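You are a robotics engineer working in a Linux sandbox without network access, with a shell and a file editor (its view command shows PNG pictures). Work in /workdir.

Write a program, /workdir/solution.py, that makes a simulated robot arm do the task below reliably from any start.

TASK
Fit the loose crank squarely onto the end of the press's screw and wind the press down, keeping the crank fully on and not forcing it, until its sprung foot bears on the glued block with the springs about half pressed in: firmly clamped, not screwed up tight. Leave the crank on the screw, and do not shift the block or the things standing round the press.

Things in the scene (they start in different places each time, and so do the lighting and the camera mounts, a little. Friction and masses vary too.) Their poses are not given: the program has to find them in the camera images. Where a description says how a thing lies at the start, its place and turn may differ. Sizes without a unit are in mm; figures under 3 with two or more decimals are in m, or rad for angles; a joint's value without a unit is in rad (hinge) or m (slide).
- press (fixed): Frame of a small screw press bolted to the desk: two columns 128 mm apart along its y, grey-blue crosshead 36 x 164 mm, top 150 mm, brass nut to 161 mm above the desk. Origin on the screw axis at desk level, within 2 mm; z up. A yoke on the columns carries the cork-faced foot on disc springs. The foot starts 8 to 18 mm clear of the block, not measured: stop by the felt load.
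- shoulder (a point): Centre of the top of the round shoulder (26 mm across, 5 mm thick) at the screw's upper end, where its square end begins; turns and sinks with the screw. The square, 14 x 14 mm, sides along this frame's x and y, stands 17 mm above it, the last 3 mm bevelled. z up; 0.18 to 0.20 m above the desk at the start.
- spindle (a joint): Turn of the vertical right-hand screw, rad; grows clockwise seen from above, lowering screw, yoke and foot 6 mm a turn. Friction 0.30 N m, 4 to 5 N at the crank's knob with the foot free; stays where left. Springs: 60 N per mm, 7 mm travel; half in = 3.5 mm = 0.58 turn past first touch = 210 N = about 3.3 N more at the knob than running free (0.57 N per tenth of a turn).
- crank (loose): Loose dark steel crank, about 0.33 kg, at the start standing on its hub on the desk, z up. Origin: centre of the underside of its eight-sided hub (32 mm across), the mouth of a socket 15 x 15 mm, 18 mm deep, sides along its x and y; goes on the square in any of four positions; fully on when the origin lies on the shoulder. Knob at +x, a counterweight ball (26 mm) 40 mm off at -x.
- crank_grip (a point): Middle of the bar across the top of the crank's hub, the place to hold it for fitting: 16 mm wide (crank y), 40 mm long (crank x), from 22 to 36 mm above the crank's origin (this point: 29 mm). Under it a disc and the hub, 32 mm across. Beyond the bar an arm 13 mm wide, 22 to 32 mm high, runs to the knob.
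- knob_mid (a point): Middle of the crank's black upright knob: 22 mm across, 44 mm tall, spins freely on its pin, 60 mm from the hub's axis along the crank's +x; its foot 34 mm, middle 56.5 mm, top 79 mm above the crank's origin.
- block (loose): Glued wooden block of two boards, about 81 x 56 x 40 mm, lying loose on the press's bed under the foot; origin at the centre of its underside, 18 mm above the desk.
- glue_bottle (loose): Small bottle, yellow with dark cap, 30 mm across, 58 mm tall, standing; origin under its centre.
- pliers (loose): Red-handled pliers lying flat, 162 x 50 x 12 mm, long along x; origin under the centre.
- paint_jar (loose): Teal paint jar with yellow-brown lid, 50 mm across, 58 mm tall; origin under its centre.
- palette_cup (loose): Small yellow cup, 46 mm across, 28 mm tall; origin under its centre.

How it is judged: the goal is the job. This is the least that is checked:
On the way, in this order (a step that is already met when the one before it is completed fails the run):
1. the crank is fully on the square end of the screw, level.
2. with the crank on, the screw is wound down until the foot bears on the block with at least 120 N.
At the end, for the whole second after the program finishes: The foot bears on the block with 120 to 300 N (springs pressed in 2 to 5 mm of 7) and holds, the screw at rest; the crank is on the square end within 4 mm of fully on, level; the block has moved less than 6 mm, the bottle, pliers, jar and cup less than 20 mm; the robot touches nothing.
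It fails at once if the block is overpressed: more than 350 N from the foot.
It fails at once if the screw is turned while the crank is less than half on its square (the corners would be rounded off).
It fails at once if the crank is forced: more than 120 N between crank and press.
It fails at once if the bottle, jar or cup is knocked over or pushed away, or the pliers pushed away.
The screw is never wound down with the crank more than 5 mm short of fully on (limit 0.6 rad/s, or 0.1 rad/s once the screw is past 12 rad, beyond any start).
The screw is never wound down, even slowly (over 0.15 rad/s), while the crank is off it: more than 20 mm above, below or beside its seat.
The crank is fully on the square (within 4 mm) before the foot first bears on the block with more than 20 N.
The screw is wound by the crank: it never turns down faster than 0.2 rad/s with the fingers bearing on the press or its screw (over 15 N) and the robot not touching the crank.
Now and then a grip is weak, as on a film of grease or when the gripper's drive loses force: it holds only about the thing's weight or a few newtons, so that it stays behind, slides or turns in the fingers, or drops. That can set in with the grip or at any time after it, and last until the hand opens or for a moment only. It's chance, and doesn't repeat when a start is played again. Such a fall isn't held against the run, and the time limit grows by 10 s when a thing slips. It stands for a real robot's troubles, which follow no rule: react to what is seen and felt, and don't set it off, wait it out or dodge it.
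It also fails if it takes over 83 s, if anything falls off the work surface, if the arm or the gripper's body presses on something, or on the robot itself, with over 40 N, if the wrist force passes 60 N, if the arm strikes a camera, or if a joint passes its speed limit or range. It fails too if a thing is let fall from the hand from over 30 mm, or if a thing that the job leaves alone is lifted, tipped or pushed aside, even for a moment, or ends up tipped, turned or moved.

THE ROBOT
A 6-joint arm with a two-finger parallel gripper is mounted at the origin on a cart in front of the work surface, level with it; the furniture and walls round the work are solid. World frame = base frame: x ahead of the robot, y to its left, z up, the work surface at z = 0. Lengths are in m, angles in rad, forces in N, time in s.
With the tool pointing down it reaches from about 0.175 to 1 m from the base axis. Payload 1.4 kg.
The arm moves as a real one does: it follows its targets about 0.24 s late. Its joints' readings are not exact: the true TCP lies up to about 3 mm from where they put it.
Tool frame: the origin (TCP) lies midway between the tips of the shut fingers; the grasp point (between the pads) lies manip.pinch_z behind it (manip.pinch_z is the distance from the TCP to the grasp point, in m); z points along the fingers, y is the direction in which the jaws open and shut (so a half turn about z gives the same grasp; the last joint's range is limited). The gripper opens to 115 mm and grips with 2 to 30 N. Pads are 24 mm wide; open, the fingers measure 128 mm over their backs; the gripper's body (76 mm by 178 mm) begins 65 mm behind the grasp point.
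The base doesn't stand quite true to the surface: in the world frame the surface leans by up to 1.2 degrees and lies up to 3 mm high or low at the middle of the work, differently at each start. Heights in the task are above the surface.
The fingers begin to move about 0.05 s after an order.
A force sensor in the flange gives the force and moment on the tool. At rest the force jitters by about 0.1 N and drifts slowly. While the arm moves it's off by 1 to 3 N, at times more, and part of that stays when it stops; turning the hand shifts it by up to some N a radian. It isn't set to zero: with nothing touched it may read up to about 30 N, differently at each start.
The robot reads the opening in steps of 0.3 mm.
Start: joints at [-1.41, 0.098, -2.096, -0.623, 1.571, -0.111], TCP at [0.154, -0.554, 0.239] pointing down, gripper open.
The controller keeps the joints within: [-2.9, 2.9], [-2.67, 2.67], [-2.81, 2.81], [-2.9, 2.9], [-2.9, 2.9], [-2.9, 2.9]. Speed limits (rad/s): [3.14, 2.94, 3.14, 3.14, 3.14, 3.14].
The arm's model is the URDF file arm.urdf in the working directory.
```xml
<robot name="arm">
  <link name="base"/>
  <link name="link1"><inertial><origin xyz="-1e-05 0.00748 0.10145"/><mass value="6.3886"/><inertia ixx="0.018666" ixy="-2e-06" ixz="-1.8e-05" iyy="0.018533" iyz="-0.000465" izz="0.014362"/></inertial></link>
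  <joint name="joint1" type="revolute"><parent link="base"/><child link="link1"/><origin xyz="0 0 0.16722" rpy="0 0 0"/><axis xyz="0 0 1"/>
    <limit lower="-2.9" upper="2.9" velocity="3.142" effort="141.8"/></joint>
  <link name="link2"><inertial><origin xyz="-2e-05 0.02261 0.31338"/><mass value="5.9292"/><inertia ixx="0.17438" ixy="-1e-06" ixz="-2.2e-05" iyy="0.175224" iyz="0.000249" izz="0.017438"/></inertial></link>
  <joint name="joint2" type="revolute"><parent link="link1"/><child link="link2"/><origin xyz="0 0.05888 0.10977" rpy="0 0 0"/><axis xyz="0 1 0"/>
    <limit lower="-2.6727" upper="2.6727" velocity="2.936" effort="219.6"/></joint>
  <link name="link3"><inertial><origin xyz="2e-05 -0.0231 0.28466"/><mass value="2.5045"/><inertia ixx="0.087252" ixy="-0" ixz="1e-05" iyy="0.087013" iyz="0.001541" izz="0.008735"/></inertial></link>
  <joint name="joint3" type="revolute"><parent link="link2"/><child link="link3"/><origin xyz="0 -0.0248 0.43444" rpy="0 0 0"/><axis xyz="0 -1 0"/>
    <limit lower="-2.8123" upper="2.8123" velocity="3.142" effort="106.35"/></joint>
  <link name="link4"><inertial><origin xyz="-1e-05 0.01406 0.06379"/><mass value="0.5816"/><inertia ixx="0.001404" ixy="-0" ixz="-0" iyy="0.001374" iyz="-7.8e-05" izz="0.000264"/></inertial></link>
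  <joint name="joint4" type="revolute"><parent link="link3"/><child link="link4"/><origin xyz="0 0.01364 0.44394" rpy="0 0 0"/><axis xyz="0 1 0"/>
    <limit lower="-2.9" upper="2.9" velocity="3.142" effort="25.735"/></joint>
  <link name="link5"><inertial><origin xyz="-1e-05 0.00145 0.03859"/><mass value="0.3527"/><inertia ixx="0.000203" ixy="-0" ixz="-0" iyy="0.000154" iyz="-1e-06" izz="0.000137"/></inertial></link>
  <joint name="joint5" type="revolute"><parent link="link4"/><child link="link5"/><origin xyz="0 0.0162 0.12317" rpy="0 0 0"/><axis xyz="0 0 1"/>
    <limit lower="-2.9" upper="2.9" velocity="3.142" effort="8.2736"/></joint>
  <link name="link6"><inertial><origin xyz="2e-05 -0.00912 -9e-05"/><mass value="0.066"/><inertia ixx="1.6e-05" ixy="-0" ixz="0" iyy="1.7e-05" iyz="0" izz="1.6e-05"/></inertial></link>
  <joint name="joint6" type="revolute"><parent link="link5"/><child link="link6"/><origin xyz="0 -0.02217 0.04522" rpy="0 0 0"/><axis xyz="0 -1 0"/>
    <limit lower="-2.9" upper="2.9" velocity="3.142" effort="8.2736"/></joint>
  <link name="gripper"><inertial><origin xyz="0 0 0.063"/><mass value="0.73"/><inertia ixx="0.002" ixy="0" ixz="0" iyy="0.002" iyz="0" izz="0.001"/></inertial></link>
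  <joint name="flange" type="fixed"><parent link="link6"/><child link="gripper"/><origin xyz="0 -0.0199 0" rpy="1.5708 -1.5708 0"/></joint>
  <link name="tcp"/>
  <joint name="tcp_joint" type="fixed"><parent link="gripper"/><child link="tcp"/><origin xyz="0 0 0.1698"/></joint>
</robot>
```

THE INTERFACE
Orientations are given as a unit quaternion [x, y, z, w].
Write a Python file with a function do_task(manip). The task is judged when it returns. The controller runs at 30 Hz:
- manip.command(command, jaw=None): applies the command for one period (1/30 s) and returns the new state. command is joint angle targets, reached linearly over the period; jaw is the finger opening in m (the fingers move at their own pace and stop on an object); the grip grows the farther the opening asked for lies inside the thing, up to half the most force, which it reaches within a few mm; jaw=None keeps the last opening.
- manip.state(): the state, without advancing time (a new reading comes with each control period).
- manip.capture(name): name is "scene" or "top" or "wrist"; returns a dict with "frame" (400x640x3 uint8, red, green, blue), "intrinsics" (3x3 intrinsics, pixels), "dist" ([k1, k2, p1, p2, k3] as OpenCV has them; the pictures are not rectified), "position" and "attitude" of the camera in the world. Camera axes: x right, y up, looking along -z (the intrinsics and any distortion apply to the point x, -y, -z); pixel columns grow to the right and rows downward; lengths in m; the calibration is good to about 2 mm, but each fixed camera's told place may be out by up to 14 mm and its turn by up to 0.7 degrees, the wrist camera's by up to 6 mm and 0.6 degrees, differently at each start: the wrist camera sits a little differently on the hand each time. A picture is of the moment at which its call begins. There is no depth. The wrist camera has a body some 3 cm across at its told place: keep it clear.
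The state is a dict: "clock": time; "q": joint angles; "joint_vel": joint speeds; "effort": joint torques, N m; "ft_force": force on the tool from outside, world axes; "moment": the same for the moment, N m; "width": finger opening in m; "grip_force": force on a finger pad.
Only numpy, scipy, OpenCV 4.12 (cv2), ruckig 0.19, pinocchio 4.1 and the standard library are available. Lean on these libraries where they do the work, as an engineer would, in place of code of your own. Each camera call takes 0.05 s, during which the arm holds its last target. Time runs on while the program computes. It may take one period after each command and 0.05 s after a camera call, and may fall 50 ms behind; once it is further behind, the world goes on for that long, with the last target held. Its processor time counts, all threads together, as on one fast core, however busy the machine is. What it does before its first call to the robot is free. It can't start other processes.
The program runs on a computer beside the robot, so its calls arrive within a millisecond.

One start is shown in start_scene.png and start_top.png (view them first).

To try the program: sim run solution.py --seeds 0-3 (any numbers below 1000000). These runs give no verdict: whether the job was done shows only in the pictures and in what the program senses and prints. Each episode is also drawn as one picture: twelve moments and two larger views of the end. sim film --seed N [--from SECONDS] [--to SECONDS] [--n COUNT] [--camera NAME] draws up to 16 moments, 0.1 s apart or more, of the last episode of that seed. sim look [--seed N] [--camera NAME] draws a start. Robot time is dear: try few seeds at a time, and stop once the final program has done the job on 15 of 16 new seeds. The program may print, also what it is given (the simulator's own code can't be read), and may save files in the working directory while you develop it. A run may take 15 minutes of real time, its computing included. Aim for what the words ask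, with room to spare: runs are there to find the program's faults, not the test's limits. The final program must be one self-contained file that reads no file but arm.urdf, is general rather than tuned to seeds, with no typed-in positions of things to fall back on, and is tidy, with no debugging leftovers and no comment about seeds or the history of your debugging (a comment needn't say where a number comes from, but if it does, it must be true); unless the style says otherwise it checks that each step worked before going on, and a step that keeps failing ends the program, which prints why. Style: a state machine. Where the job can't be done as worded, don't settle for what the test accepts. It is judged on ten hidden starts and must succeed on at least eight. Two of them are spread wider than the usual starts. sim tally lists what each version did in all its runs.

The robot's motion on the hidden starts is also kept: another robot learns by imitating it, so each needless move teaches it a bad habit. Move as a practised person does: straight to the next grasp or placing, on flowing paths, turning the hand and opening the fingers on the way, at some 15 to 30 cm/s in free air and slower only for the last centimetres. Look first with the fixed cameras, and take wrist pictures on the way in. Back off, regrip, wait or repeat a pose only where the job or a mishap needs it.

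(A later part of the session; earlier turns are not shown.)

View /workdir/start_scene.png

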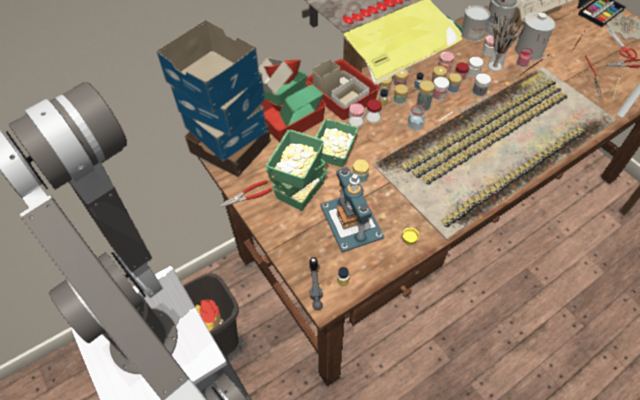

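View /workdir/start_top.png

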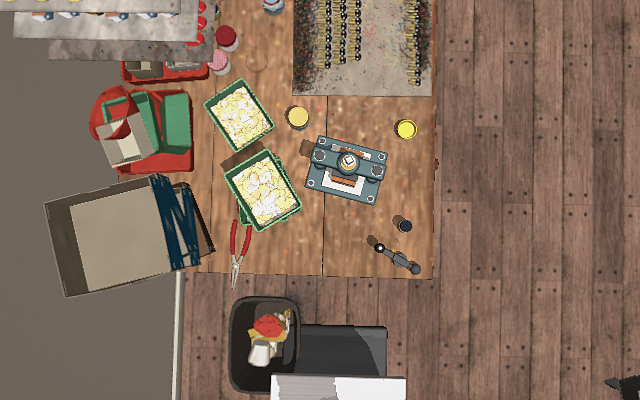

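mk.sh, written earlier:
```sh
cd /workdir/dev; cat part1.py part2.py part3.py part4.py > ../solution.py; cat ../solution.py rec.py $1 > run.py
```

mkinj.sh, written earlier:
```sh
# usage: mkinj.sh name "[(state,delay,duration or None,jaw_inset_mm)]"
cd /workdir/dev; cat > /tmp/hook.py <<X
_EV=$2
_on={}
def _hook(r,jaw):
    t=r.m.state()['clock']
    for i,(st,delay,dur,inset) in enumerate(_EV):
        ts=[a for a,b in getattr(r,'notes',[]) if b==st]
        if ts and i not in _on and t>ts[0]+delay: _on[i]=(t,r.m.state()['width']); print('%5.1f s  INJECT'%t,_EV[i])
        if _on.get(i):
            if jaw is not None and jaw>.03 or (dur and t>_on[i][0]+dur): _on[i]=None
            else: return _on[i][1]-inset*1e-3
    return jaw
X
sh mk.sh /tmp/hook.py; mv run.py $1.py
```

```bash
cd /workdir; wc -l dev/part*.py; cat dev/part1.py dev/part2.py
```

```bash
cd /workdir; cat dev/part3.py; cat dev/mk.sh dev/mkinj.sh dev/rec.py
```

```bash
cd /workdir; cat dev/part4.py
```

```text
  381 dev/part1.py
  108 dev/part2.py
  167 dev/part3.py
  491 dev/part4.py
 1147 total
"""Fit the loose crank onto the press's screw and wind the press down until its springs are half in.

The top camera finds the press and the crank. Wrist pictures taken on the way refine both by
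fitting models of their outlines, and the wrist force guides the fitting and the winding.
A pose is a vector [x, y, z, tilt about x, tilt about y, yaw] of an upright frame.
"""
import copy
from collections import Counter, deque, namedtuple

import cv2
import numpy as np
import pinocchio as pin
import ruckig
from scipy.spatial.transform import Rotation

cv2.setNumThreads(1)

MM = 1e-3
DT = 1 / 30
TURN = 2 * np.pi
FLIP = pin.SE3(np.diag([1.0, -1.0, -1.0]), np.zeros(3))


def turned(yaw):
    return pin.exp3(np.array([0.0, 0.0, yaw]))


def frame(pose):
    return pin.SE3(pin.exp3(np.array([pose[3], pose[4], 0.0])) @ turned(pose[5]), pose[:3])


def pose_of(placement, yaw_near=0.0):
    """The inverse of frame(), with the yaw taken within half a turn of yaw_near."""
    up = placement.rotation[:, 2]
    tilt = np.array([-up[1], up[0], 0.0]) / np.sinc(np.arccos(np.clip(up[2], -0.99, 1)) / np.pi)
    level = pin.exp3(-tilt) @ placement.rotation
    yaw = yaw_near + wrap(np.arctan2(level[1, 0], level[0, 0]) - yaw_near)
    return np.r_[placement.translation, tilt[:2], yaw]


def wrap(angle, period=TURN):
    return (angle + period / 2) % period - period / 2


def carry(placement, points):
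    return points @ placement.rotation.T + placement.translation


# ---------------------------------------------------------------- outline models
# A thing is a list of convex parts, the upper ones first; sizes are in mm. A part's cue tells how it
# stands out from what lies behind it; a part without a cue only hides others. Sizes that the task
# doesn't give, and those of rounded edges, were measured in wrist pictures.

Part = namedtuple("Part", "points cue spacing", defaults=(None, None))
BRIGHTER, DARKER, BLUER, YELLOWER, DIFFERENT = (1, 0, 0), (-1, 0, 0), (0, 1, 0), (0, -1, 0), (0, 0, 1)


def box(xs, ys, zs):
    return MM * np.array([(x, y, z) for x in xs for y in ys for z in zs], float)


def slab(half_x, half_y, zs):
    return box((-half_x, half_x), (-half_y, half_y), zs)


def drum(radius, zs, x=0, y=0, sides=24):
    angles = (np.arange(sides) + 0.5) * TURN / sides
    return MM * np.array([(x + radius * np.cos(a), y + radius * np.sin(a), z) for z in zs for a in angles])


def ball(radius, x, z):
    return np.vstack([drum(radius * np.cos(a), [z + radius * np.sin(a)], x) for a in np.linspace(-1.4, 1.4, 13)])


SHAPES = {
    "screw": [
        Part(np.vstack([slab(5.2, 5.2, [17]), slab(5.6, 5.6, [15])]), BRIGHTER, 1),  # bevelled tip
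        Part(slab(7, 7, [0, 14]), DARKER, 1),  # square
        Part(drum(12.7, [0]), BRIGHTER, 2),  # shoulder
        Part(drum(13, [0, -5], sides=12)),
        Part(drum(10, [-5, -30], sides=12)),
    ],
    "press": [
        Part(drum(16.6, [156, 161]), YELLOWER, 3),  # brass nut
        *[Part(drum(11, [152, 160], 0, y, 8)) for y in (-64, 64)],  # column nuts
        *[Part(drum(12.9, [152], 0, y), BRIGHTER, 3) for y in (-64, 64)],  # their washers
        Part(drum(25, [122, 153], sides=12)),  # boss
        Part(slab(17.4, 81.3, [130, 146.6]), BLUER, 8),  # crosshead
        *[Part(drum(13, [18, 128], 0, y, 8)) for y in (-64, 64)],  # columns
        Part(slab(32, 45, [18, 90])),  # foot and block
        *[Part(drum(8.5, [14.2], x, y), BRIGHTER, 6) for x in (-52.1, 52.1) for y in (-73.1, 73.1)],  # washers
        Part(slab(64.4, 85.5, [3, 10]), BLUER, 10),  # bed
    ],
    "crank": [
        Part(drum(4.27, [79], 60), BRIGHTER, 1.5),  # the knob's pin
        Part(drum(10.5, [36, 74], 60), DIFFERENT, 3),  # knob
        Part(ball(12.74, -40, 27), DIFFERENT, 2.5),
        Part(slab(19.6, 8, [22, 33]), DIFFERENT, 3),  # bar
        Part(box((20, 60), (-6.3, 6.3), (22, 30)), DIFFERENT, 3),  # arm
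        Part(box((-30, -20), (-5, 5), (22, 32))),  # the ball's neck
        Part(drum(17.4, [0, 22], sides=8), DIFFERENT, 3),  # hub
    ],
}


def hand_shape(width, with_pads):
    """Pads, fingers and their carriage in the tool frame."""
    half = width / 2 / MM
    pads = [Part(box((-10.9, 10.9), (s * half, s * (half + 2.8)), (0, -46.9)), DARKER, 2) for s in (-1, 1)]
    fingers = [Part(np.vstack([box((-13, 13), (s * half, s * (half + 7)), [1]),
                               box((-16, 16), (s * half, s * (half + 24)), [-75])])) for s in (-1, 1)]
    return (pads if with_pads else []) + fingers + [Part(box((-30, 14), (-95, 95), (-73, -80)))]


# ---------------------------------------------------------------- pictures

class View:
    """A picture and its camera; the tool's placement, its motion and the opening go with the wrist camera only."""

    def __init__(self, shot, tool=None, motion=None, width=None):
        self.rgb = shot["frame"].astype(np.float32)
        self.matrix = np.asarray(shot["intrinsics"], float)
        self.radial = np.asarray(shot["dist"], float)[[0, 1, 4]]
        attitude = Rotation.from_quat(shot["attitude"]).as_matrix()
        self.camera = pin.SE3(attitude, np.asarray(shot["position"], float)) * FLIP
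        self.tool, self.width = tool, width
        self.motion = np.zeros(6) if tool is None else self.camera.actInv(tool).act(motion).vector

    def pixels(self, points):
        """Pixels of points given in the camera's frame."""
        flat = points[..., :2] / np.maximum(points[..., 2:], 0.02)
        r2 = np.minimum(flat[..., :1] ** 2 + flat[..., 1:] ** 2, 2.0)
        k1, k2, k3 = self.radial
        return flat * (1 + r2 * (k1 + r2 * (k2 + r2 * k3))) * self.matrix.diagonal()[:2] + self.matrix[:2, 2]

    def colours(self, pixels):
        return cv2.remap(self.rgb, pixels.astype(np.float32), None, cv2.INTER_LINEAR)

    def plan(self, height):
        """The work area as a map at the given height: colours, and each cell's place."""
        xs, ys = np.meshgrid(np.arange(0.26, 0.9, CELL), np.arange(-0.34, 0.34, CELL))
        places = np.dstack([xs, ys, np.full_like(xs, height)])
        return self.colours(self.pixels(carry(self.camera.inverse(), places))) + 4, places


CELL = 2 * MM


def template(distance, half_size, yaw):
    """Mean inside a shape minus the mean in a band round it; distance(x, y) is negative inside."""
    ys, xs = np.mgrid[-half_size:half_size + 1, -half_size:half_size + 1] * CELL / MM
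    d = distance(xs * np.cos(yaw) + ys * np.sin(yaw), ys * np.cos(yaw) - xs * np.sin(yaw))
    inside, band = d < 0, (d > 2) & (d < 10)
    return (inside / inside.sum() - band / band.sum()).astype(np.float32)


def bed_distance(x, y):
    return np.maximum(abs(x) - 64, abs(y) - 85)


def crank_distance(x, y):
    return np.minimum.reduce([np.hypot(x, y) - 16, np.hypot(x + 40, y) - 13, np.hypot(x - 60, y) - 11,
                              np.hypot(x - np.clip(x, -40, 60), y) - 6.5])


BED_TEMPLATES = [(yaw, template(bed_distance, 58, yaw)) for yaw in np.radians(np.arange(-90, 90, 6))]
CRANK_TEMPLATES = [(yaw, template(crank_distance, 42, yaw)) for yaw in np.radians(np.arange(-180, 180, 7.5))]


def find(view, templates, height):
    """Best match of a grey or grey-blue shape on the brown desk: x, y and yaw."""
    rgb, places = view.plan(height)
    red, green, blue = np.log(rgb).transpose(2, 0, 1)
    steel = np.clip((blue - red + 0.4) / 0.3, 0, 1) * np.clip((0.3 - green + blue) / 0.15, 0, 1)
    best = (-np.inf,)
    for yaw, kernel in templates:
        _, score, _, (col, row) = cv2.minMaxLoc(cv2.filter2D(steel, -1, kernel))
        best = max(best, (score, *places[row, col, :2], yaw))
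    return best[1:]


def contrast(inner, outer, level, cue):
    """How well the colour step from outer to inner meets the cue; a shadow's edge has no step in hue."""
    light = ((inner - outer) @ np.ones(3, np.float32)) / (level @ np.ones(3, np.float32))
    hue = (inner[..., 2] * outer[..., 0] - inner[..., 0] * outer[..., 2]) / (level[..., 0] * level[..., 2])
    return np.maximum(cue[:, :1] * light + cue[:, 1:2] * hue + cue[:, 2:] * np.sqrt(hue ** 2 + 0.09 * light ** 2), 0)


# ---------------------------------------------------------------- tracking

Edges = namedtuple("Edges", "points pixels normals cues")
MOUNT, PRESS, HEIGHT, SQUARE = slice(0, 6), slice(6, 12), 12, 13
CRANK, SHAKE, LAG = slice(14, 20), slice(20, 26), 26


class Tracker:
    """Iterated Kalman filter on the outlines seen in the pictures.

    Its state: the error of the wrist camera's mount, the press's pose, the shoulder's height, the
    square's yaw, the crank's pose (in the hand's frame while it is held), the error in the camera's
    place for the latest picture, and the time by which a blurred picture trails the hand's motion.
    """

    MIN_EDGES = 20
    MIN_SUPPORT = {"hand": 0.8, "press": 0.5, "crank": 0.5, "screw": 0.4}  # share of the outline to be found
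    BLUR = 0.005  # s: an edge that sweeps across the picture is less sure by its speed times this

    def __init__(self):
        self.x = np.zeros(27)
        self.cov = np.eye(27)
        self.held = False
        self.view = None
        self.assume(MOUNT, 0, [3 * MM] * 3 + [0.006] * 3)
        self.assume([HEIGHT, SQUARE, LAG], [0.19, 0, 0.005], [6 * MM, 0.12, 0.005])

    def copy(self):
        twin = copy.copy(self)
        twin.x, twin.cov = self.x.copy(), self.cov.copy()
        return twin

    def assume(self, where, value, sigma):
        self.x[where] = value
        self.cov[where, :] = self.cov[:, where] = 0
        self.loosen(where, sigma)

    def loosen(self, where, sigma):
        index = np.arange(len(self.x))[where]
        self.cov[index, index] += np.square(sigma)

    def sigma(self, where):
        return np.sqrt(self.cov.diagonal()[where])

    def show(self, view):
        """Make this the picture that things are fitted to."""
        self.view = view
        self.assume(SHAKE, 0, np.repeat((8 * MM, 0.007) if view.tool is None else (0.3 * MM, 0.0007), 3))
        self.loosen(PRESS, np.repeat((0.15 * MM, 0.0007), 3))  # the joints' errors change along the way

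    def placement(self, thing, tool=None, x=None):
        x = self.x if x is None else x
        if thing == "hand":
            return tool
        if thing == "crank":
            return tool * FLIP * frame(x[CRANK]) if self.held else frame(x[CRANK])
        press = frame(x[PRESS])
        if thing == "press":
            return press
        return press * pin.SE3(turned(x[SQUARE] - x[PRESS][5]), np.array([0, 0, x[HEIGHT]]))

    def in_camera(self, thing, x):
        view = self.view
        camera = view.camera if view.tool is None else view.camera * pin.exp6(x[MOUNT])
        if not (thing == "hand" or thing == "crank" and self.held):
            camera = camera * pin.exp6(x[SHAKE] - x[LAG] * view.motion)
        return camera.actInv(self.placement(thing, view.tool, x))

    def shapes_down_to(self, thing):
        """The shapes that may hide a thing, the nearest first, and then its own."""
        aloft = self.held or self.x[CRANK][2] > 0.1
        shapes = {} if self.view.tool is None else {"hand": hand_shape(self.view.width, thing == "hand")}
        for name in ("crank", "screw", "press") if aloft else ("screw", "press", "crank"):
            if thing not in shapes:
                shapes[name] = SHAPES[name]
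        return shapes

    def outline(self, thing, x):
        """The visible points on the outlines of a thing's parts."""
        view = self.view
        normals, offsets, own, rows = [], [], [], [np.zeros((0, 11))]
        for name, parts in self.shapes_down_to(thing).items():
            placement = self.in_camera(name, x)
            for part in parts:
                points = carry(placement, part.points)
                if points[:, 2].min() < 0.02:
                    continue
                corners = view.pixels(points)
                a = cv2.convexHull(corners.astype(np.float32), returnPoints=False)[:, 0]
                b = np.append(a[1:], a[0])
                sides = corners[b] - corners[a]
                lengths = np.hypot(*sides.T) + 1e-9
                normals.append(sides[:, ::-1] * [1, -1] / lengths[:, None])
                offsets.append((normals[-1] * corners[a]).sum(1))
                own.append(name == thing)
                if name == thing and part.cue is not None:
                    ends = np.cumsum(lengths)
                    step = max(1.5, part.spacing * MM * view.matrix[0, 0] / points[0, 2])
                    along = np.arange(step / 2, ends[-1], step)
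                    i = np.searchsorted(ends, along)
                    back = ((ends[i] - along) / lengths[i])[:, None]
                    rows.append(np.hstack([part.points[a[i]] * back + part.points[b[i]] * (1 - back),
                                           view.pixels(points[a[i]] * back + points[b[i]] * (1 - back)),
                                           normals[-1][i], np.tile((*part.cue, len(own) - 1), (len(i), 1))]))
        points, pixels, ways, cues, index = np.split(np.vstack(rows), [3, 5, 7, 10], axis=1)
        starts = np.cumsum([0] + [len(n) for n in normals[:-1]])
        outside = np.maximum.reduceat(pixels @ np.vstack(normals).T - np.concatenate(offsets), starts, axis=1)
        order = np.arange(len(own)) - index
        covered = (order < 0) & (outside < np.where(own, 1.0, 3.0))
        merged = (order > 0) & (cues[:, 2:] > 0) & (outside < 1.5)  # parts of one colour show no edge between them
        framed = (pixels > 4) & (pixels < np.array(view.rgb.shape[1::-1]) - 5)
        keep = framed.all(1) & ~(covered | merged).any(1)
        return Edges(points[keep], pixels[keep], ways[keep], cues[keep].astype(np.float32))

    def jacobian(self, thing, edges, x):
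        """Pixels of the edge points per unit of each state, shape (points, 2, states)."""
        steps = np.vstack([np.zeros(len(x)), 1e-5 * np.eye(len(x))])
        moved = np.array([self.in_camera(thing, x + step).homogeneous[:3] for step in steps])
        pixels = self.view.pixels(edges.points @ moved[:, :, :3].transpose(0, 2, 1) + moved[:, None, :, 3])
        return (pixels[1:] - pixels[0]).transpose(1, 2, 0) / 1e-5

    def search(self, thing, edges):
        """The change of state that fits best on a grid along the two ways in which the edges are least sure."""
        root = np.linalg.cholesky(self.cov)
        shifts = self.jacobian(thing, edges, self.x) @ root
        _, spread, ways = np.linalg.svd(shifts.mean(0), full_matrices=False)
        steps = [np.arange(-n, n + 1) * 3 / n for n in np.clip(np.ceil(2 * spread), 1, 18)]
        grid = np.stack(np.meshgrid(*steps), -1).reshape(-1, 2)
        pixels = edges.pixels[:, None] + (shifts @ ways.T @ grid.T).transpose(0, 2, 1)
        inner, outer = (self.view.colours(pixels + side * edges.normals[:, None]) for side in (-1.5, 1.5))
        score = np.minimum(contrast(inner, outer, (inner + outer) / 2 + 10, edges.cues), 0.35).mean(0)
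        return root @ ways.T @ grid[np.argmax(score - 0.002 * (grid ** 2).sum(1))]

    def measure(self, edges, reach):
        """Offset of the picture's edge from each point, along its normal, and whether there is one."""
        along = np.arange(-reach - 1.5, reach + 1.6, 0.5)
        colours = self.view.colours(edges.pixels[:, None] + along[:, None] * edges.normals[:, None])
        step = contrast(colours[:, :-4], colours[:, 4:], colours.mean(1, keepdims=True) + 10, edges.cues)
        left, middle, right, along = step[:, :-2], step[:, 1:-1], step[:, 2:], along[3:-3]
        peaks = np.where((middle >= left) & (middle > right), middle * np.exp(-0.5 * (along / reach) ** 2), 0)
        at = np.arange(len(peaks)), peaks.argmax(1)
        bend = np.minimum(left[at] - 2 * middle[at] + right[at], -1e-6)
        return along[at[1]] + 0.25 * (left[at] - right[at]) / bend, peaks[at] > 0.07

    def fit(self, thing):
        """Fit a thing to the picture. Returns the share of its outline found, or 0 if too little to count."""
        x, information = self.x.copy(), np.linalg.inv(self.cov)
        edges = self.outline(thing, x)
        if self.view.tool is not None and len(edges.points) >= self.MIN_EDGES:
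            x += self.search(thing, edges)
        for reach in (5, 3, 2):
            edges = self.outline(thing, x)
            if len(edges.points) < self.MIN_EDGES:
                return 0.0
            offsets, found = self.measure(edges, reach)
            slopes = np.einsum("ni,nij->nj", edges.normals, self.jacobian(thing, edges, x))
            noise = np.hypot(1, self.BLUR * slopes[:, LAG])
            change = np.zeros_like(x)
            for _ in range(5):
                misfit = (offsets - slopes @ change) / noise
                weights = found / (noise * (1 + (3.5 * misfit / reach) ** 2)) ** 2
                hessian = information + slopes.T @ (slopes * weights[:, None])
                change = np.linalg.solve(hessian, slopes.T @ (weights * offsets) + information @ (self.x - x))
            x += change
        support = np.mean(found & (abs(misfit) < 1))
        if support < self.MIN_SUPPORT[thing]:
            return 0.0
        self.x, self.cov = x, np.linalg.inv(hessian)
        return support

    def fit_best(self, thing, where, guesses, sigma):
        """Fit a thing from several guesses at part of the state, and keep the fit with the most support."""
        trials = [self.copy() for _ in guesses]
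        for trial, guess in zip(trials, guesses):
            trial.assume(where, guess, sigma)
        supports = [trial.fit(thing) for trial in trials]
        best = trials[np.argmax(supports)]
        if max(supports):
            self.x, self.cov = best.x, best.cov
        return max(supports)

    def follow_slip(self):
        """If the picture shows the held crank shifted in the fingers, take over its new pose and say so."""
        trial = self.copy()
        trial.loosen(CRANK, [1.5 * MM, 0.3 * MM, 2.5 * MM, 0.005, 0.06, 0.01])
        edges = self.outline("crank", self.x)
        if len(edges.points) < self.MIN_EDGES or not trial.fit("crank"):
            return False
        shifts = self.view.pixels(carry(trial.in_camera("crank", trial.x), edges.points)) - edges.pixels
        if np.sqrt(np.mean((shifts * edges.normals).sum(1) ** 2)) < 1.0:
            return False
        self.assume(CRANK, trial.x[CRANK], trial.sigma(CRANK))
        return True


# ---------------------------------------------------------------- choosing the grasp

GRIP_HEIGHT = 25 * MM  # of the fingertips above the crank's origin: just clear of the disc
OPENING = 0.040
BIN_HEIGHT = 0.18  # the stacked green bins beside the work, measured in wrist pictures

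BODY_POINTS = np.vstack([
    box(np.linspace(-38, 38, 9), (-89, 89), (-76, -110, -145)),
    box((-38, 38), np.linspace(-89, 89, 17), (-76, -110, -145)),
    drum(20, (-135, -165), 79, 17, 10),  # the camera
])
CRANK_POINTS = np.vstack([drum(11, [30], 60, 0, 8), drum(16, [10], 0, 0, 8), drum(13, [20], -40, 0, 8)])


def square_yaw(view, centre):
    """Rough yaw of the square, which the top camera shows as a thin dark outline."""
    cell = 0.5 * MM
    ys, xs = np.mgrid[-32:33, -32:33] * cell
    places = centre + np.dstack([xs, ys, 0 * xs])
    grey = view.colours(view.pixels(carry(view.camera.inverse(), places))).mean(-1)
    yaws = np.radians(np.arange(0, 90, 5))
    ys, xs = np.mgrid[-22:23, -22:23] * cell
    sizes = [np.maximum(abs(xs * np.cos(a) + ys * np.sin(a)), abs(ys * np.cos(a) - xs * np.sin(a))) for a in yaws]
    off_line = (np.array(sizes) - 7 * MM) / (1.5 * MM)
    kernels = ((off_line ** 2 - 1) * np.exp(-off_line ** 2 / 2) * (np.hypot(xs, ys) < 11 * MM)).astype(np.float32)
    return yaws[np.argmax([cv2.matchTemplate(grey, kernel, cv2.TM_CCOEFF).max() for kernel in kernels])]


class Obstacles:
    """What stands round the crank, from the top picture, as footprints with a height each."""

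    def __init__(self, view, press, crank):
        rgb, places = view.plan(BIN_HEIGHT)
        self.corner = places[0, 0, :2]
        red, green, blue = np.log(rgb).transpose(2, 0, 1)
        green_cells = ((green - red > 0.08) & (green - blue > 0.08)).astype(np.uint8)
        outlines, _ = cv2.findContours(cv2.morphologyEx(green_cells, cv2.MORPH_CLOSE, np.ones((3, 3))),
                                       cv2.RETR_EXTERNAL, cv2.CHAIN_APPROX_SIMPLE)
        bins = np.zeros_like(green_cells)
        for hull in map(cv2.convexHull, outlines):
            if cv2.contourArea(hull) * CELL ** 2 > 0.04 ** 2:
                cv2.fillConvexPoly(bins, hull, 1)

        rgb, places = view.plan(0.05)
        x, y, _ = carry(press.inverse(), places).transpose(2, 0, 1) / MM
        crosshead = (abs(x) < 18) & (abs(y) < 82) | (np.hypot(x, y) < 25)
        screw, block, bed = np.hypot(x, y) < 14, (abs(x) < 35) & (abs(y) < 48), bed_distance(x, y)

        greenness = np.log(rgb[..., 1] / rgb[..., 0])  # the desk is redder than the things on it
        x, y, _ = carry(crank.inverse(), places).transpose(2, 0, 1) / MM
        small = (greenness > np.median(greenness) + 0.08) & (crank_distance(x, y) > 7) & (bed > 6)
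        small = cv2.morphologyEx(small.astype(np.uint8), cv2.MORPH_OPEN, np.ones((5, 5)))
        self.layers = [(self.signed_distance(mask > 0), height) for mask, height in (
            (bins, BIN_HEIGHT), (crosshead, 0.162), (screw, 0.22), (block, 0.1), (bed < 0, 0.014), (small, 0.06))]

    @staticmethod
    def signed_distance(mask):
        outside, inside = (cv2.distanceTransform(side.astype(np.uint8), cv2.DIST_L2, 5) for side in (~mask, mask))
        return (outside - inside) * CELL

    def clearance(self, points):
        size = np.array(self.layers[0][0].shape[::-1])
        col, row = np.clip(np.round((points[:, :2] - self.corner) / CELL).astype(int), 0, size - 1).T
        return min(np.maximum(beside[row, col], points[:, 2] - height).min() for beside, height in self.layers)


class Grasp(namedtuple("Grasp", "side pitch shift")):
    """A grasp of the crank's bar; side, 0 or pi, puts the camera over the knob or over the ball.

    In a tight place the hand leans along the bar by pitch, or comes down to one side of it by shift
    with the jaws wider open, so that they draw the crank over as they close.
    """

    @property
    def opening(self):
        return OPENING + 2 * abs(self.shift)

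    def tool(self):
        """The tool in the crank's frame."""
        lean = np.sin(self.pitch)
        return pin.SE3(pin.exp3(np.array([0.0, self.pitch, 0.0])) @ turned(self.side),
                       np.array([-5 * MM * lean, self.shift, GRIP_HEIGHT + 9 * MM * abs(lean)])) * FLIP

    def clearance(self, crank, obstacles):
        half = self.opening / 2 / MM
        fingers = np.vstack([box((-12, 0, 12), (-half - back, half + back), [z]) for back, z in ((7, 0), (15, -35))])
        room = obstacles.clearance(carry(crank * self.tool(), np.vstack([BODY_POINTS, fingers])))
        if self.shift:
            room = min(room, obstacles.clearance(carry(crank, CRANK_POINTS + [0, self.shift, 0])) + 6 * MM)
        return room


def choose_grasp(crank, obstacles, yaw_now):
    """The plainest grasp that leaves room round the hand, and that room."""
    options = []
    for side in (0.0, np.pi):
        yaw = wrap(pose_of(crank)[5] + side)
        if abs(yaw - np.arctan2(*crank.translation[1::-1])) > WRIST_RANGE:
            continue
        for pitch in np.radians([0, -10, 10, -20, 20]):
            for shift in MM * np.arange(-30, 31, 6):
                grasp = Grasp(side, pitch, shift)
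                room = grasp.clearance(crank, obstacles)
                cost = 0.1 * abs(yaw - yaw_now) + 40 * abs(shift) + 3 * abs(pitch) + 200 * max(12 * MM - room, 0)
                options.append((cost, grasp, room))
    return min(options)[1:]
```

```text


# ---------------------------------------------------------------- the arm

WRIST_RANGE = 2.7  # of the hand's yaw, either side of the direction from the base
MODEL = pin.buildModelFromUrdf("arm.urdf")
DATA = MODEL.createData()
TCP = MODEL.getFrameId("tcp")
FLANGE = np.array([0, 0, -0.1698])  # in the tool frame


class Failure(Exception):
    """The job can't be carried on."""


def forward(q):
    pin.framesForwardKinematics(MODEL, DATA, np.asarray(q))
    return DATA.oMf[TCP].copy()


def inverse(tool, q):
    for _ in range(20):
        error = pin.log6(forward(q).actInv(tool)).vector
        if abs(error).max() < 1e-6:
            break
        q = q + np.linalg.solve(pin.computeFrameJacobian(MODEL, DATA, q, TCP), error)
    if abs(error).max() > 1e-4 or (abs(q) > MODEL.upperPositionLimit).any():
        raise Failure("the hand's path leaves the arm's reach")
    return q


class Arm:
    """Moves the hand by smooth strokes that add up, so that strokes which overlap flow into each other.

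    The hand's pose is that of the tool frame turned upright.
    """

    LEAD = 0.11  # s of a steered motion's speed fed forward, which keeps the lagging arm from cutting curves

    def __init__(self, manip):
        self.manip = manip
        self.state = manip.state()
        self.q = np.array(self.state["q"])
        self.base = pose_of(forward(self.q) * FLIP)
        self.planned = self.base.copy()
        self.strokes = []
        self.time = self.clock
        self.jaw = None
        self.wrenches = deque([self.wrench], maxlen=10)

    @property
    def clock(self):
        return self.state["clock"]

    @property
    def width(self):
        return self.state["width"]

    @property
    def force(self):
        return np.array(self.state["ft_force"])

    @property
    def wrench(self):
        return np.array([self.state["ft_force"], self.state["moment"]])

    def moment_about(self, point):
        """The sensor's moment, taken about a point instead of the flange."""
        return self.state["moment"] + np.cross(carry(self.tool, FLANGE) - point, self.force)

    @property
    def bumped(self):
        """Whether the force has just jumped by more than the sensor's own errors can explain."""
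        return np.linalg.norm(self.force - self.wrenches[0][0]) > 12

    @property
    def tool(self):
        return forward(self.state["q"])

    @property
    def pose(self):
        return pose_of(self.tool * FLIP, self.planned[5])

    @property
    def goal(self):
        return self.base + sum(change for _, _, change in self.strokes)

    @property
    def time_left(self):
        return max([start + profile.duration for start, profile, _ in self.strokes], default=self.time) - self.time

    def move(self, goal, speed=0.28, at_least=0.0):
        """Start a straight stroke from the present goal to a new one."""
        if not self.strokes:
            self.time = self.manip.state()["clock"]
        change = goal - self.goal
        size = max(np.linalg.norm(change[:3]), 0.16 * np.linalg.norm(change[3:]), 1e-6)
        request, profile = ruckig.InputParameter(1), ruckig.Trajectory(1)
        request.current_position, request.target_position = [0.0], [1.0]
        request.max_velocity, request.max_acceleration, request.max_jerk = [speed / size], [0.7 / size], [3 / size]
        request.minimum_duration = at_least
        ruckig.Ruckig(1).calculate(request, profile)
        self.strokes.append((self.time, profile, change))

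    def halt(self):
        """Drop all strokes and hold the pose that the hand has reached."""
        self.strokes = []
        self.base = self.pose
        self.planned = self.base.copy()

    def step(self, shift=0.0):
        """One control period; shift steers the path. Time lost to a picture is made up gradually."""
        lag = self.manip.state()["clock"] - self.time
        self.time += DT + np.clip(lag, 0, DT / 2)
        if lag > 0.15:
            self.strokes = [(start + lag - 0.15, *rest) for start, *rest in self.strokes]
            self.time += lag - 0.15
        self.base = self.base + shift + sum(change for start, profile, change in self.strokes
                                            if start + profile.duration <= self.time)
        self.strokes = [stroke for stroke in self.strokes if stroke[0] + stroke[1].duration > self.time]
        self.planned = self.base + sum(profile.at_time(self.time - start)[0][0] * change
                                       for start, profile, change in self.strokes)
        self.q = inverse(frame(self.planned + self.LEAD / DT * shift) * FLIP, self.q)
        self.state = self.manip.command(self.q, self.jaw)
        self.wrenches.append(self.wrench)

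    def wait(self, seconds):
        for _ in range(round(seconds / DT)):
            self.step()

    def coast(self, until=0.0):
        """Carry on until the strokes have this many seconds left."""
        while self.time_left > until:
            self.step()

    def arrive(self, within):
        """Finish the strokes and let the lagging hand come this near their end."""
        self.coast()
        deadline = self.clock + 0.6
        while np.linalg.norm(self.pose[:3] - self.planned[:3]) > within and self.clock < deadline:
            self.step()

    def close_on(self, size):
        """Grip something of this size; returns whether it is held firmly."""
        deadline = self.clock + 0.4 + (self.width - size) / 0.15
        self.jaw = size - 9 * MM
        while self.state["grip_force"] < 12 and self.clock < deadline:
            self.step()
        return self.holds(size)

    def holds(self, size):
        return abs(self.width - size) < 2 * MM and self.state["grip_force"] > 8

    def open(self):
        """Start to open the jaws, and carry on until they have let go."""
        self.jaw = OPENING
        deadline = self.clock + 0.6
        while self.width < 26 * MM and self.clock < deadline:
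            self.step()

    def picture(self, camera):
        state = self.manip.state()
        shot = self.manip.capture(camera)
        if camera != "wrist":
            return View(shot)
        motion = pin.computeFrameJacobian(MODEL, DATA, np.asarray(state["q"]), TCP) @ state["joint_vel"]
        return View(shot, forward(state["q"]), pin.Motion(motion), state["width"])
cd /workdir/dev; cat part1.py part2.py part3.py part4.py > ../solution.py; cat ../solution.py rec.py $1 > run.py
# usage: mkinj.sh name "[(state,delay,duration or None,jaw_inset_mm)]"
cd /workdir/dev; cat > /tmp/hook.py <<X
_EV=$2
_on={}
def _hook(r,jaw):
    t=r.m.state()['clock']
    for i,(st,delay,dur,inset) in enumerate(_EV):
        ts=[a for a,b in getattr(r,'notes',[]) if b==st]
        if ts and i not in _on and t>ts[0]+delay: _on[i]=(t,r.m.state()['width']); print('%5.1f s  INJECT'%t,_EV[i])
        if _on.get(i):
            if jaw is not None and jaw>.03 or (dur and t>_on[i][0]+dur): _on[i]=None
            else: return _on[i][1]-inset*1e-3
    return jaw
X
sh mk.sh /tmp/hook.py; mv run.py $1.py


import pickle as _pk, time as _tm, os as _os
np.set_printoptions(precision=2, suppress=True, linewidth=170)
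class _Rec:
    def __init__(s, m): s.m=m; s.log=[]; s.pics=[]; s.pinch_z=m.pinch_z; s.upd=[]
    def state(s): return s.m.state()
    def command(s, q, jaw=None):
        jaw=_hook(s,jaw)
        st=s.m.command(q, jaw); s.log.append(dict(st, cmd=np.array(q), jaw=jaw)); return st
    def capture(s, n):
        st=s.m.state(); c=s.m.capture(n); s.pics.append(dict(c, s=st, name=n)); return c
def _hook(r,jaw): return jaw
_do=do_task
def do_task(manip):
    r=_Rec(manip); u=Tracker.fit; notes=[]
    def upd(T, thing):
        before=(T.x.copy(),T.cov.copy(),T.held); t=_tm.process_time()
        res=u(T, thing)
        r.upd.append(dict(pic=len(r.pics)-1,before=before,x=T.x.copy(),cov=T.cov.copy(),held=T.held,things=[thing],support={thing:res},cpu=_tm.process_time()-t)); return res
    Tracker.fit=upd
    say=Job.say
    def sy(j,t): notes.append((j.arm.clock,t)); r.notes=notes; r.job=j; t in ('calibrate','survey','lift','transfer','let_go','take_knob','leave') or say(j,t)
    Job.say=sy
    try: _do(r)
    finally:
        Tracker.fit=u; Job.say=say
        f='data/r_%d.pkl'%int(_tm.time()*100%1e8); _pk.dump(dict(log=r.log,pics=r.pics,upd=r.upd,notes=notes),open(f,'wb')); print(f)
```

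```text


# ---------------------------------------------------------------- the load on the crank

RADIUS = 60 * MM  # of the knob's circle
THREAD = 6 * MM / TURN  # descent per rad
LOAD_SLOPE = 5.7 / TURN  # N more at the knob per rad, once the foot touches
HALF_PRESSED = 0.58 * TURN  # past first touch


class LoadGauge:
    """Finds the angle at which the foot touched, from the push on the knob along the way.

    The push is level while the screw runs free and rises at a known slope after that. An error in the
    sensor's zero shows as a wave of one period a turn, and is fitted along with it.
    """

    def __init__(self):
        self.samples = []

    def add(self, angle, push):
        self.samples.append((angle, push))

    def forget_after(self, angle):
        self.samples = [sample for sample in self.samples if sample[0] < angle]

    def touch(self):
        """The likeliest angle of first touch; the latest angle while no load shows."""
        if not self.samples or self.samples[-1][0] < 0.8 * TURN:
            return np.inf
        angles, pushes = np.array(self.samples).T
        recent = angles > angles[-1] - 2.2 * TURN
        angles, pushes = angles[recent], pushes[recent]
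        touches = np.linspace(max(angles[-1] - 1.2 * TURN, 0.6 * TURN), angles[-1], 120)
        free = pushes[:, None] - LOAD_SLOPE * np.maximum(angles[:, None] - touches, 0)
        terms = np.vstack([np.c_[np.ones_like(angles), np.cos(angles), np.sin(angles)], 2 * np.eye(3)[1:]])
        misfit = np.linalg.lstsq(terms, np.vstack([free, np.zeros((2, len(touches)))]), rcond=None)[1]
        return touches[misfit.argmin()]


# ---------------------------------------------------------------- the job

BAR, KNOB = 16 * MM, 22 * MM  # widths between the pads
SQUARE_HEIGHT = 17 * MM
CARRY_HEIGHT = SQUARE_HEIGHT + 20 * MM  # of the crank above its seat
KNOB_GRIP_HEIGHT = 43 * MM  # of the fingertips above the crank's origin: clear of its bar and ball
SOCKET_LEVER = 0.204  # from the flange down to the socket, where the push on the knob is borne
OVER_KNOB = 50 * MM  # from there to well above the knob
FIT_OFFSETS = [(0, 0, 0), (0, 0, 0), (1.5, 0, 0), (-1.5, 0, 0), (0, 1.5, 0), (0, -1.5, 0),
               (1.5, 1.5, 3), (-1.5, -1.5, -3), (1.5, -1.5, -3), (-1.5, 1.5, 3)]  # mm, mm, degrees, try by try


def raised(pose, height):
    return pose + np.array([0, 0, height, 0, 0, 0])


def beyond(value, slack):
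    return np.sign(value) * np.maximum(abs(value) - slack, 0)


class Job:
    """The state machine. Each state is a method that checks its outcome and returns the next state.

    Without mishaps: calibrate, survey, reach, grip, lift, transfer, fit, let_go, take_knob, wind, leave.
    """

    MAX_VISITS = {"fit": len(FIT_OFFSETS), "take_knob": 8, "wind": 8, "find_knob": 8}  # 5 for the others

    def __init__(self, manip):
        self.arm = Arm(manip)
        self.tracker = Tracker()
        self.gauge = LoadGauge()
        self.visits = Counter()
        self.trouble = None
        self.last_picture = -np.inf
        self.home = self.arm.goal
        self.grasp = None
        self.pick_pose = None  # of the hand where it took the crank from the desk
        self.grip_pose = None  # of the crank in the hand, as it was gripped
        self.quarter = 0  # which of its four positions on the square the crank takes
        self.first_yaw = None  # of the crank before the winding
        self.wrench_zero = None

    def run(self):
        state = self.calibrate
        while state:
            name = state.__name__
            self.visits[name] += 1
            if self.visits[name] > self.MAX_VISITS.get(name, 5):
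                raise Failure(f"step '{name}' keeps failing: {self.trouble}")
            self.say(name)
            state = state()

    def say(self, text):
        print(f"{self.arm.clock:5.1f} s  {text}")

    def mishap(self, trouble, state):
        self.trouble = trouble
        self.say(trouble)
        return state

    def picture(self, interval=0.0):
        """Take a wrist picture for the tracker, unless the last one is more recent than interval."""
        if self.arm.clock - self.last_picture < interval:
            return False
        self.last_picture = self.arm.clock
        self.tracker.show(self.arm.picture("wrist"))
        return True

    # ---- fetching the crank

    def calibrate(self):
        """Find how the wrist camera sits on the hand, from the pads in its picture."""
        self.picture()
        depths = [[0, 0, depth * MM, 0, 0, 0] for depth in (-3, 1, 5)]
        if not self.tracker.fit_best("hand", MOUNT, depths, [3 * MM] * 3 + [0.006] * 3):
            return self.mishap("the wrist camera doesn't show the pads", self.calibrate)
        return self.survey

    def survey(self):
        """Find the press and the crank with the top camera, and choose the grasp."""
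        tracker, view = self.tracker, self.arm.picture("top")
        tracker.held = False
        for where, templates, height in ((PRESS, BED_TEMPLATES, 0.02), (CRANK, CRANK_TEMPLATES, 0.03)):
            x, y, yaw = find(view, templates, height)
            tracker.assume(where, [x, y, 0, 0, 0, yaw], [0.05, 0.05, 4 * MM, 0.012, 0.012, 0.06])
        tracker.show(view)
        if not tracker.fit("press"):
            return self.mishap("the top camera doesn't show the press", self.survey)
        if not tracker.fit("crank"):
            return self.mishap("the top camera doesn't show the crank standing on its hub", self.survey)
        view.camera = view.camera * pin.exp6(tracker.x[SHAKE])
        tracker.assume([SQUARE], square_yaw(view, tracker.placement("screw").translation + [0, 0, 12 * MM]), 0.12)
        crank = tracker.placement("crank")
        self.grasp, room = choose_grasp(crank, Obstacles(view, tracker.placement("press"), crank), self.arm.goal[5])
        self.say(f"{self.grasp} {room}")
        return self.reach

    def reach(self):
        """Go over the crank and down round its bar, correcting the aim by wrist pictures on the way."""
        arm, tracker = self.arm, self.tracker
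        yaw = wrap(tracker.x[CRANK][5] + self.grasp.side)

        def target(height=0.0):
            return raised(pose_of(tracker.placement("crank") * self.grasp.tool() * FLIP, yaw), height)

        arm.jaw = self.grasp.opening
        height = max(arm.goal[2] - target()[2], 0.0)
        arm.move(target(height), 0.3)
        seen = tracker.sigma(CRANK)[0] < 3 * MM
        for lower, speed, overlap in ((0.13, 0.2, 0.55), (0.01, 0.2, 0.5), (0.0, 0.04, 0.3), (np.inf, 0, 0)):
            while arm.time_left > overlap or (height <= 0.13 and not seen):
                arm.step()
                away = arm.pose - target()
                if away[2] < 0.13 and arm.bumped:
                    arm.halt()
                    return self.mishap("the hand met something on its way down", self.stand_back)
                if np.hypot(*away[:2]) < 0.12 and (away[2] > 0.05 or not seen) and self.picture(0.26):
                    if tracker.fit("crank"):
                        seen = True
                        tracker.fit("press") and tracker.fit("screw")
                        arm.move(target(height), 0.1, at_least=0.3)
                    elif not seen and not arm.strokes:
                        return self.mishap("the wrist camera doesn't show the crank on its hub", self.stand_back)
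            if lower < height:
                height = lower
                arm.move(target(height), speed)
        arm.arrive(2.5 * MM)
        return self.grip

    def grip(self):
        """Close on the bar and measure how the crank sits in the hand."""
        arm, tracker = self.arm, self.tracker
        firm = arm.close_on(BAR)
        if tracker.x[CRANK][2] < 0.1:
            self.pick_pose = arm.goal
        held = pose_of((arm.tool * FLIP).actInv(tracker.placement("crank")), self.grasp.side)
        held[[1, 3, 5]] = 0, 0, self.grasp.side  # the jaws centre the bar and set it square
        tracker.held = True
        tracker.assume(CRANK, held, [0.7 * MM + abs(self.grasp.shift) / 8, 0.4 * MM, 0.3 * MM, 0.006, 0.003, 0.02])
        if not firm:
            return self.mishap("the grip on the bar isn't firm", self.find_crank)
        self.picture()
        if not tracker.fit("crank"):
            return self.mishap("the crank doesn't sit square in the hand", self.find_crank)
        self.grip_pose = tracker.x[CRANK].copy()
        return self.lift

    def over_screw(self, height):
        """The hand's pose that holds the crank this far above its seat."""
        crank = self.tracker.placement("screw") * pin.SE3(turned(self.quarter * TURN / 4), np.array([0, 0, height]))
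        return pose_of(crank * frame(self.tracker.x[CRANK]).inverse(), self.arm.goal[5])

    def choose_quarter(self):
        """The least turn of the hand that leaves the square in the camera's view beside the crank."""
        press, hand = self.tracker.x[PRESS], self.arm.goal
        heading = np.arctan2(*(press - hand)[1::-1])
        costs = {}
        for self.quarter in range(4):
            yaw = self.over_screw(0)[5]
            if abs(yaw - np.arctan2(*press[1::-1])) < WRIST_RANGE:
                bearing = abs(wrap(heading - yaw))  # the crank hides what is straight ahead, the fingers what is behind
                costs[self.quarter] = abs(yaw - hand[5]) + 5 * max(0.6 - bearing, bearing - 2.25, 0)
        self.quarter = min(costs, key=costs.get)

    def slipped(self, fresh_picture, tolerance):
        """Whether the crank has left the fingers, or a fresh picture shows it shifted too far in them."""
        if abs(self.arm.width - BAR) > 2 * MM:
            return True
        if not (fresh_picture and self.tracker.follow_slip()):
            return False
        change = abs(self.tracker.x[CRANK] - self.grip_pose)
        self.say(f"the crank has shifted in the fingers {change*1e3}")
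        return max(change[:3].max(), 0.04 * change[3:].max()) > tolerance

    def lift(self):
        """Raise the crank straight up from among the things round it."""
        arm = self.arm
        self.choose_quarter()
        arm.move(raised(arm.goal, self.over_screw(CARRY_HEIGHT + 5 * MM)[2] - arm.goal[2]), 0.25)
        while arm.time_left > 0.5:
            arm.step()
            if self.slipped(self.picture(0.26), 2 * MM) or not arm.holds(BAR):
                return self.mishap("the crank slips", self.set_down)
        return self.transfer

    def transfer(self):
        """Bring the crank over the screw; the hand has turned, and is slow, when the square is in close view."""
        arm, tracker = self.arm, self.tracker
        way = np.r_[(self.over_screw(CARRY_HEIGHT) - arm.goal)[:2], 0, 0, 0, 0]
        short = way * min(1.0, 0.06 / np.linalg.norm(way))
        for left, speed, overlap in ((short, 0.25, 0.5), (0, 0.1, 0.25)):
            arm.move(self.over_screw(CARRY_HEIGHT) - left, speed)
            while arm.time_left > overlap:
                arm.step()
                fresh = self.picture(0.2)
                if self.slipped(fresh, 6 * MM):
                    return self.mishap("the crank slips", self.set_down)
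                if fresh and tracker.fit("press"):
                    tracker.fit("screw")
                    arm.move(self.over_screw(CARRY_HEIGHT) - left, 0.1, at_least=min(arm.time_left, 0.3))
        if tracker.sigma(SQUARE) > 0.025:
            return self.mishap("the square hasn't been seen well enough", self.peek)
        return self.fit

    def peek(self):
        """Move the crank to one side, so that the camera sees the square."""
        arm = self.arm
        arm.move(pose_of(frame(self.over_screw(CARRY_HEIGHT)) * pin.SE3(np.eye(3), np.array([0, 0.05, 0])), arm.goal[5]), 0.2)
        arm.arrive(5 * MM)
        self.tracker.loosen([HEIGHT, SQUARE], [2 * MM, 0.08])
        self.picture()
        self.tracker.fit("press") and self.tracker.fit("screw")
        return self.transfer

    # ---- fitting it

    def fit(self):
        """Lower the socket over the square, yielding to it sideways and in yaw, until the hub lands."""
        arm = self.arm
        x, y, yaw = FIT_OFFSETS[self.visits["fit"] - 1]
        offset = np.array([x * MM, y * MM, 0, 0, 0, np.radians(yaw)])
        axis = self.tracker.placement("screw").rotation[:, 2]
        loads, speed, pressed, deadline = deque(maxlen=8), 0.0, 0, arm.clock + 6
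        while arm.clock < deadline:
            seat = self.over_screw(0)
            gap, ahead = (arm.pose - seat)[2], (arm.goal - seat)[2]
            free = gap > SQUARE_HEIGHT + 2.5 * MM
            if self.slipped(gap > SQUARE_HEIGHT + 6 * MM and self.picture(0.26), 6 * MM):
                return self.mishap("the crank slips", self.set_down if free else self.find_crank)
            if free and abs(arm.goal - self.over_screw(ahead) - offset).max() > 0.2 * MM:
                arm.move(self.over_screw(ahead) + offset, 0.05)
            load = np.r_[arm.force, arm.moment_about(self.tracker.placement("crank", arm.tool).translation)[2]]
            if free or not loads:
                loads.append(load)
            *across, push, twist = load - np.mean(loads, axis=0)
            pressed = pressed + 1 if push > 4 else 0
            if gap < 3 * MM and pressed or gap < -2.5 * MM:
                return self.let_go
            if pressed > 20 or push > 25:
                break
            wanted = np.interp(ahead / MM, [1, 4, 8, 11, 19, 30], [9, 30, 30, 12, 12, 50]) * MM
            miss = arm.pose - self.over_screw(gap) - offset
            if free and ahead < SQUARE_HEIGHT + 4 * MM and (np.hypot(*miss[:2]) > 0.7 * MM or abs(miss[5]) > 0.02):
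                wanted = 0.0
            speed = min(wanted * np.clip(1 - (push - 1.5) / 6, -0.5, 1), speed + 0.3 * DT)
            velocity = np.r_[-speed * axis, 0, 0, 0]
            if not free:
                velocity[:2] += 0.3 * MM * beyond(np.array(across), 1.5)
                velocity[5] = np.clip(2 * beyond(twist, 0.03), -0.1, 0.1)
            arm.step(velocity * DT)
        arm.halt()
        arm.move(raised(arm.goal, SQUARE_HEIGHT + 8 * MM - gap), 0.06)
        arm.arrive(1 * MM)
        retry = self.peek if self.visits["fit"] == 1 else self.fit
        return self.mishap(f"the socket stuck {gap / MM:.0f} mm above its seat", retry)

    def expect_on_screw(self, yaw, yaw_sigma=0.04, height_sigma=2.5 * MM):
        seat = pose_of(self.tracker.placement("screw"))
        self.tracker.held = False
        self.tracker.assume(CRANK, np.r_[seat[:5], yaw], [0.7 * MM, 0.7 * MM, height_sigma, 0.015, 0.015, yaw_sigma])

    def seated(self):
        """Whether the crank, as last seen, is fully on the square and level."""
        crank = pose_of(self.tracker.placement("screw").actInv(self.tracker.placement("crank")))
        self.say(f"on screw {crank*1e3}")
        return np.hypot(*crank[:2]) < 3 * MM and abs(crank[2]) < 3.5 * MM and np.hypot(*crank[3:5]) < 0.07

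    def let_go(self):
        """Leave the crank on the screw."""
        self.arm.halt()
        self.expect_on_screw(self.tracker.x[SQUARE] + self.quarter * TURN / 4)
        self.arm.open()
        return self.take_knob

    # ---- winding

    def at_knob(self, height=0.0):
        knob = carry(self.tracker.placement("crank"), np.array([RADIUS, 0, KNOB_GRIP_HEIGHT + height]))
        return np.r_[knob, self.tracker.x[PRESS][3:5], self.arm.goal[5]]

    def take_knob(self):
        """Slide the open fingers round the knob, see on the way that the crank is fully on, and grip."""
        arm, tracker = self.arm, self.tracker
        arm.move(self.at_knob(), 0.2)
        seen = tracker.sigma(CRANK)[5] < 0.025
        while arm.time_left > 0.1:
            arm.step()
            if arm.time_left > 0.2 and self.picture(0.26) and tracker.fit("press") and tracker.fit("crank"):
                seen = True
                arm.move(self.at_knob(), 0.1, at_least=min(arm.time_left, 0.3))
        if not (seen and self.seated()):
            return self.mishap("the crank isn't seen fully on the square", self.find_knob)
        arm.arrive(2.5 * MM)
        if self.wrench_zero is None:
            self.wrench_zero = np.mean(list(arm.wrenches)[-3:], axis=0)
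            self.first_yaw = tracker.x[CRANK][5]
        if not arm.close_on(KNOB):
            return self.mishap("the grip on the knob isn't firm", self.find_knob)
        return self.wind

    def wind(self):
        """Lead the knob down its helix, yielding to loads across it, until the springs are half in.

        The push on the knob is read both from the force and from the moment, whose errors differ.
        """
        arm, tracker, gauge = self.arm, self.tracker, self.gauge
        axes = frame(np.r_[tracker.x[PRESS][:5], self.first_yaw]).rotation
        up = axes[:, 2]

        def outward(angle):
            return axes @ turned(-angle)[:, 0]

        start = planned = angle = self.first_yaw - tracker.x[CRANK][5]
        centre = arm.planned[:3] - RADIUS * outward(angle)
        rate, sunk, resting = 0.0, 0.0, 0
        while resting < 5:
            (force, moment), radial = arm.wrench - self.wrench_zero, outward(angle)
            if not arm.holds(KNOB) or np.linalg.norm(force) > 30:
                arm.halt()
                gauge.forget_after(angle - 0.5)
                self.record_turn(angle - start)
                return self.mishap("the knob slips", self.find_knob)
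            if angle > 4.5 * TURN:
                raise Failure("no load is felt, though the foot should have met the block by now")
            if rate > 0.4 and angle > start + 0.3:
                gauge.add(angle, (force @ np.cross(up, radial) + moment @ radial / SOCKET_LEVER) / 2)
            to_go = max(gauge.touch() + HALF_PRESSED - planned, 0)
            rate = min(rate + 4 * DT, 2.0, np.sqrt(3 * to_go))
            resting = resting + 1 if rate == 0 else 0
            give = 0.25 * MM * DT * (force @ radial) * radial
            rise = np.clip(0.25 * MM * DT * (force @ up - 2), -4 * MM - sunk, 2 * MM - sunk)  # bear down a little
            along = RADIUS * (outward(planned + rate * DT) - outward(planned)) - THREAD * rate * DT * up
            centre, sunk, planned = centre + give, sunk + rise, planned + rate * DT
            arm.step(np.r_[along + give + rise * up, 0, 0, 0])
            lever = arm.tool.translation - centre
            angle += np.arctan2(lever @ np.cross(radial, up), lever @ radial)
        self.record_turn(angle - start)
        past = (angle - gauge.touch()) / TURN
        self.say(f"wound {angle / TURN:.2f} turns, {past:.2f} past first touch: about {360 * past:.0f} N on the block")
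        return self.leave

    def record_turn(self, angle):
        self.tracker.x[[HEIGHT, SQUARE]] -= THREAD * angle, angle
        self.expect_on_screw(self.tracker.x[CRANK][5] - angle)

    def leave(self):
        """Let go of the knob, rise clear of it, and see that the crank has stayed on."""
        arm = self.arm
        arm.open()
        arm.move(raised(arm.goal, 0.07), 0.2)
        arm.arrive(5 * MM)
        if not (self.sight_on_screw() and self.seated()):
            raise Failure("the press is wound down, but the crank isn't seen fully on the square")
        self.say("done")

    # ---- after mishaps

    def sight(self, guesses, sigma):
        """Look for the loose crank in a new picture, from several guesses at its pose."""
        self.picture()
        self.tracker.held = False
        self.tracker.assume(CRANK, guesses[0], sigma)
        self.tracker.fit("press")
        return self.tracker.fit_best("crank", CRANK, guesses, sigma) > 0.6

    def sight_on_screw(self, turns=(0,), heights=(0,)):
        """Look for the crank on the screw, turned back from where it was thought to be, or riding high."""
        seat = np.r_[pose_of(self.tracker.placement("screw"))[:5], self.tracker.x[CRANK][5]]
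        guesses = [seat + [0, 0, height, 0, 0, turn] for height in heights for turn in turns]
        return self.sight(guesses, [0.7 * MM, 0.7 * MM, 2.5 * MM, 0.02, 0.02, 0.06])

    def find_knob(self):
        """Open the hand, see where the crank has stopped on the screw, and line the hand up with the knob."""
        arm = self.arm
        arm.open()
        arm.wait(0.2)
        turns = (0, 0.15, 0.3, 0.5)
        if self.sight_on_screw(turns) and self.seated():
            if abs(frame(arm.goal).actInv(frame(self.at_knob())).translation[1]) < 5 * MM:
                return self.take_knob
        arm.move(raised(arm.goal, self.at_knob(OVER_KNOB)[2] - arm.goal[2]), 0.2)
        arm.arrive(5 * MM)
        if not self.sight_on_screw(turns, heights=(0, 8 * MM, 16 * MM)):
            return self.mishap("the crank isn't seen on the screw", self.stand_back)
        if not self.seated():
            return self.take_off_again()
        arm.move(self.at_knob(OVER_KNOB), 0.2)
        arm.coast(0.15)
        return self.take_knob

    def take_off_again(self):
        """The crank sits high or askew on the screw: take it by its bar, to fit it once more."""
        yaws = {side: wrap(self.tracker.x[CRANK][5] + side) for side in (0.0, np.pi)}
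        side = min(yaws, key=lambda side: abs(yaws[side] - self.arm.goal[5]) + 10 * (abs(yaws[side]) > WRIST_RANGE - 0.2))
        self.grasp = Grasp(side, 0.0, 0.0)
        return self.mishap("the crank isn't fully on", self.reach)

    def set_down(self):
        """Put a slipping crank back where it stood, unless it falls first."""
        arm = self.arm
        arm.halt()
        legs = ((raised(self.pick_pose, max(arm.goal[2] - self.pick_pose[2], 0)), 0.25, 0.35),
                (raised(self.pick_pose, min(arm.goal[2] - self.pick_pose[2], 12 * MM)), 0.2, 0.2),
                (self.pick_pose, 0.03, 0.0))
        for pose, speed, overlap in legs:
            arm.move(pose, speed)
            while arm.time_left > overlap:
                arm.step()
                if arm.width < BAR - 3 * MM or arm.bumped:
                    return self.find_crank
        arm.arrive(2 * MM)
        return self.find_crank

    def find_crank(self):
        """Open the hand and look for the crank close by: on the screw, or on the desk under the hand."""
        arm, tracker = self.arm, self.tracker
        arm.halt()
        last = pose_of(tracker.placement("crank", arm.tool))
        arm.open()
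        arm.wait(0.4)
        if np.hypot(*(last - pose_of(tracker.placement("screw")))[:2]) < 0.02:
            self.expect_on_screw(last[5])
            return self.find_knob
        guess = np.r_[last[:2], 0, tracker.x[PRESS][3:5], last[5]]
        guess[2] = (frame(self.pick_pose) * FLIP * self.grasp.tool().inverse()).translation[2]
        guesses = [guess + [0, 0, 0, 0, 0, turn] for turn in (0, -0.2, 0.2)]
        if self.sight(guesses, [5 * MM, 5 * MM, 1 * MM, 0.01, 0.01, 0.07]):
            self.grasp = self.grasp._replace(shift=0.0)
            change = pose_of(tracker.placement("crank") * self.grasp.tool() * FLIP, self.pick_pose[5]) - self.pick_pose
            if np.hypot(*change[:2]) < 8 * MM and abs(change[5]) < 0.12:
                return self.reach
        return self.stand_back

    def stand_back(self):
        """Rise and move out of the top camera's way."""
        arm = self.arm
        arm.jaw = OPENING
        arm.move(raised(arm.goal, max(self.home[2] - arm.goal[2], 0)), 0.25)
        arm.coast(0.4)
        arm.move(np.r_[(arm.goal + self.home)[:2] / 2, arm.goal[2], 0, 0, arm.goal[5]], 0.3)
        arm.arrive(0.02)
        arm.move(raised(arm.goal, self.home[2] - arm.goal[2]))
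        return self.survey


def do_task(manip):
    try:
        Job(manip).run()
    except Failure as failure:
        print("Stopped:", failure)
```

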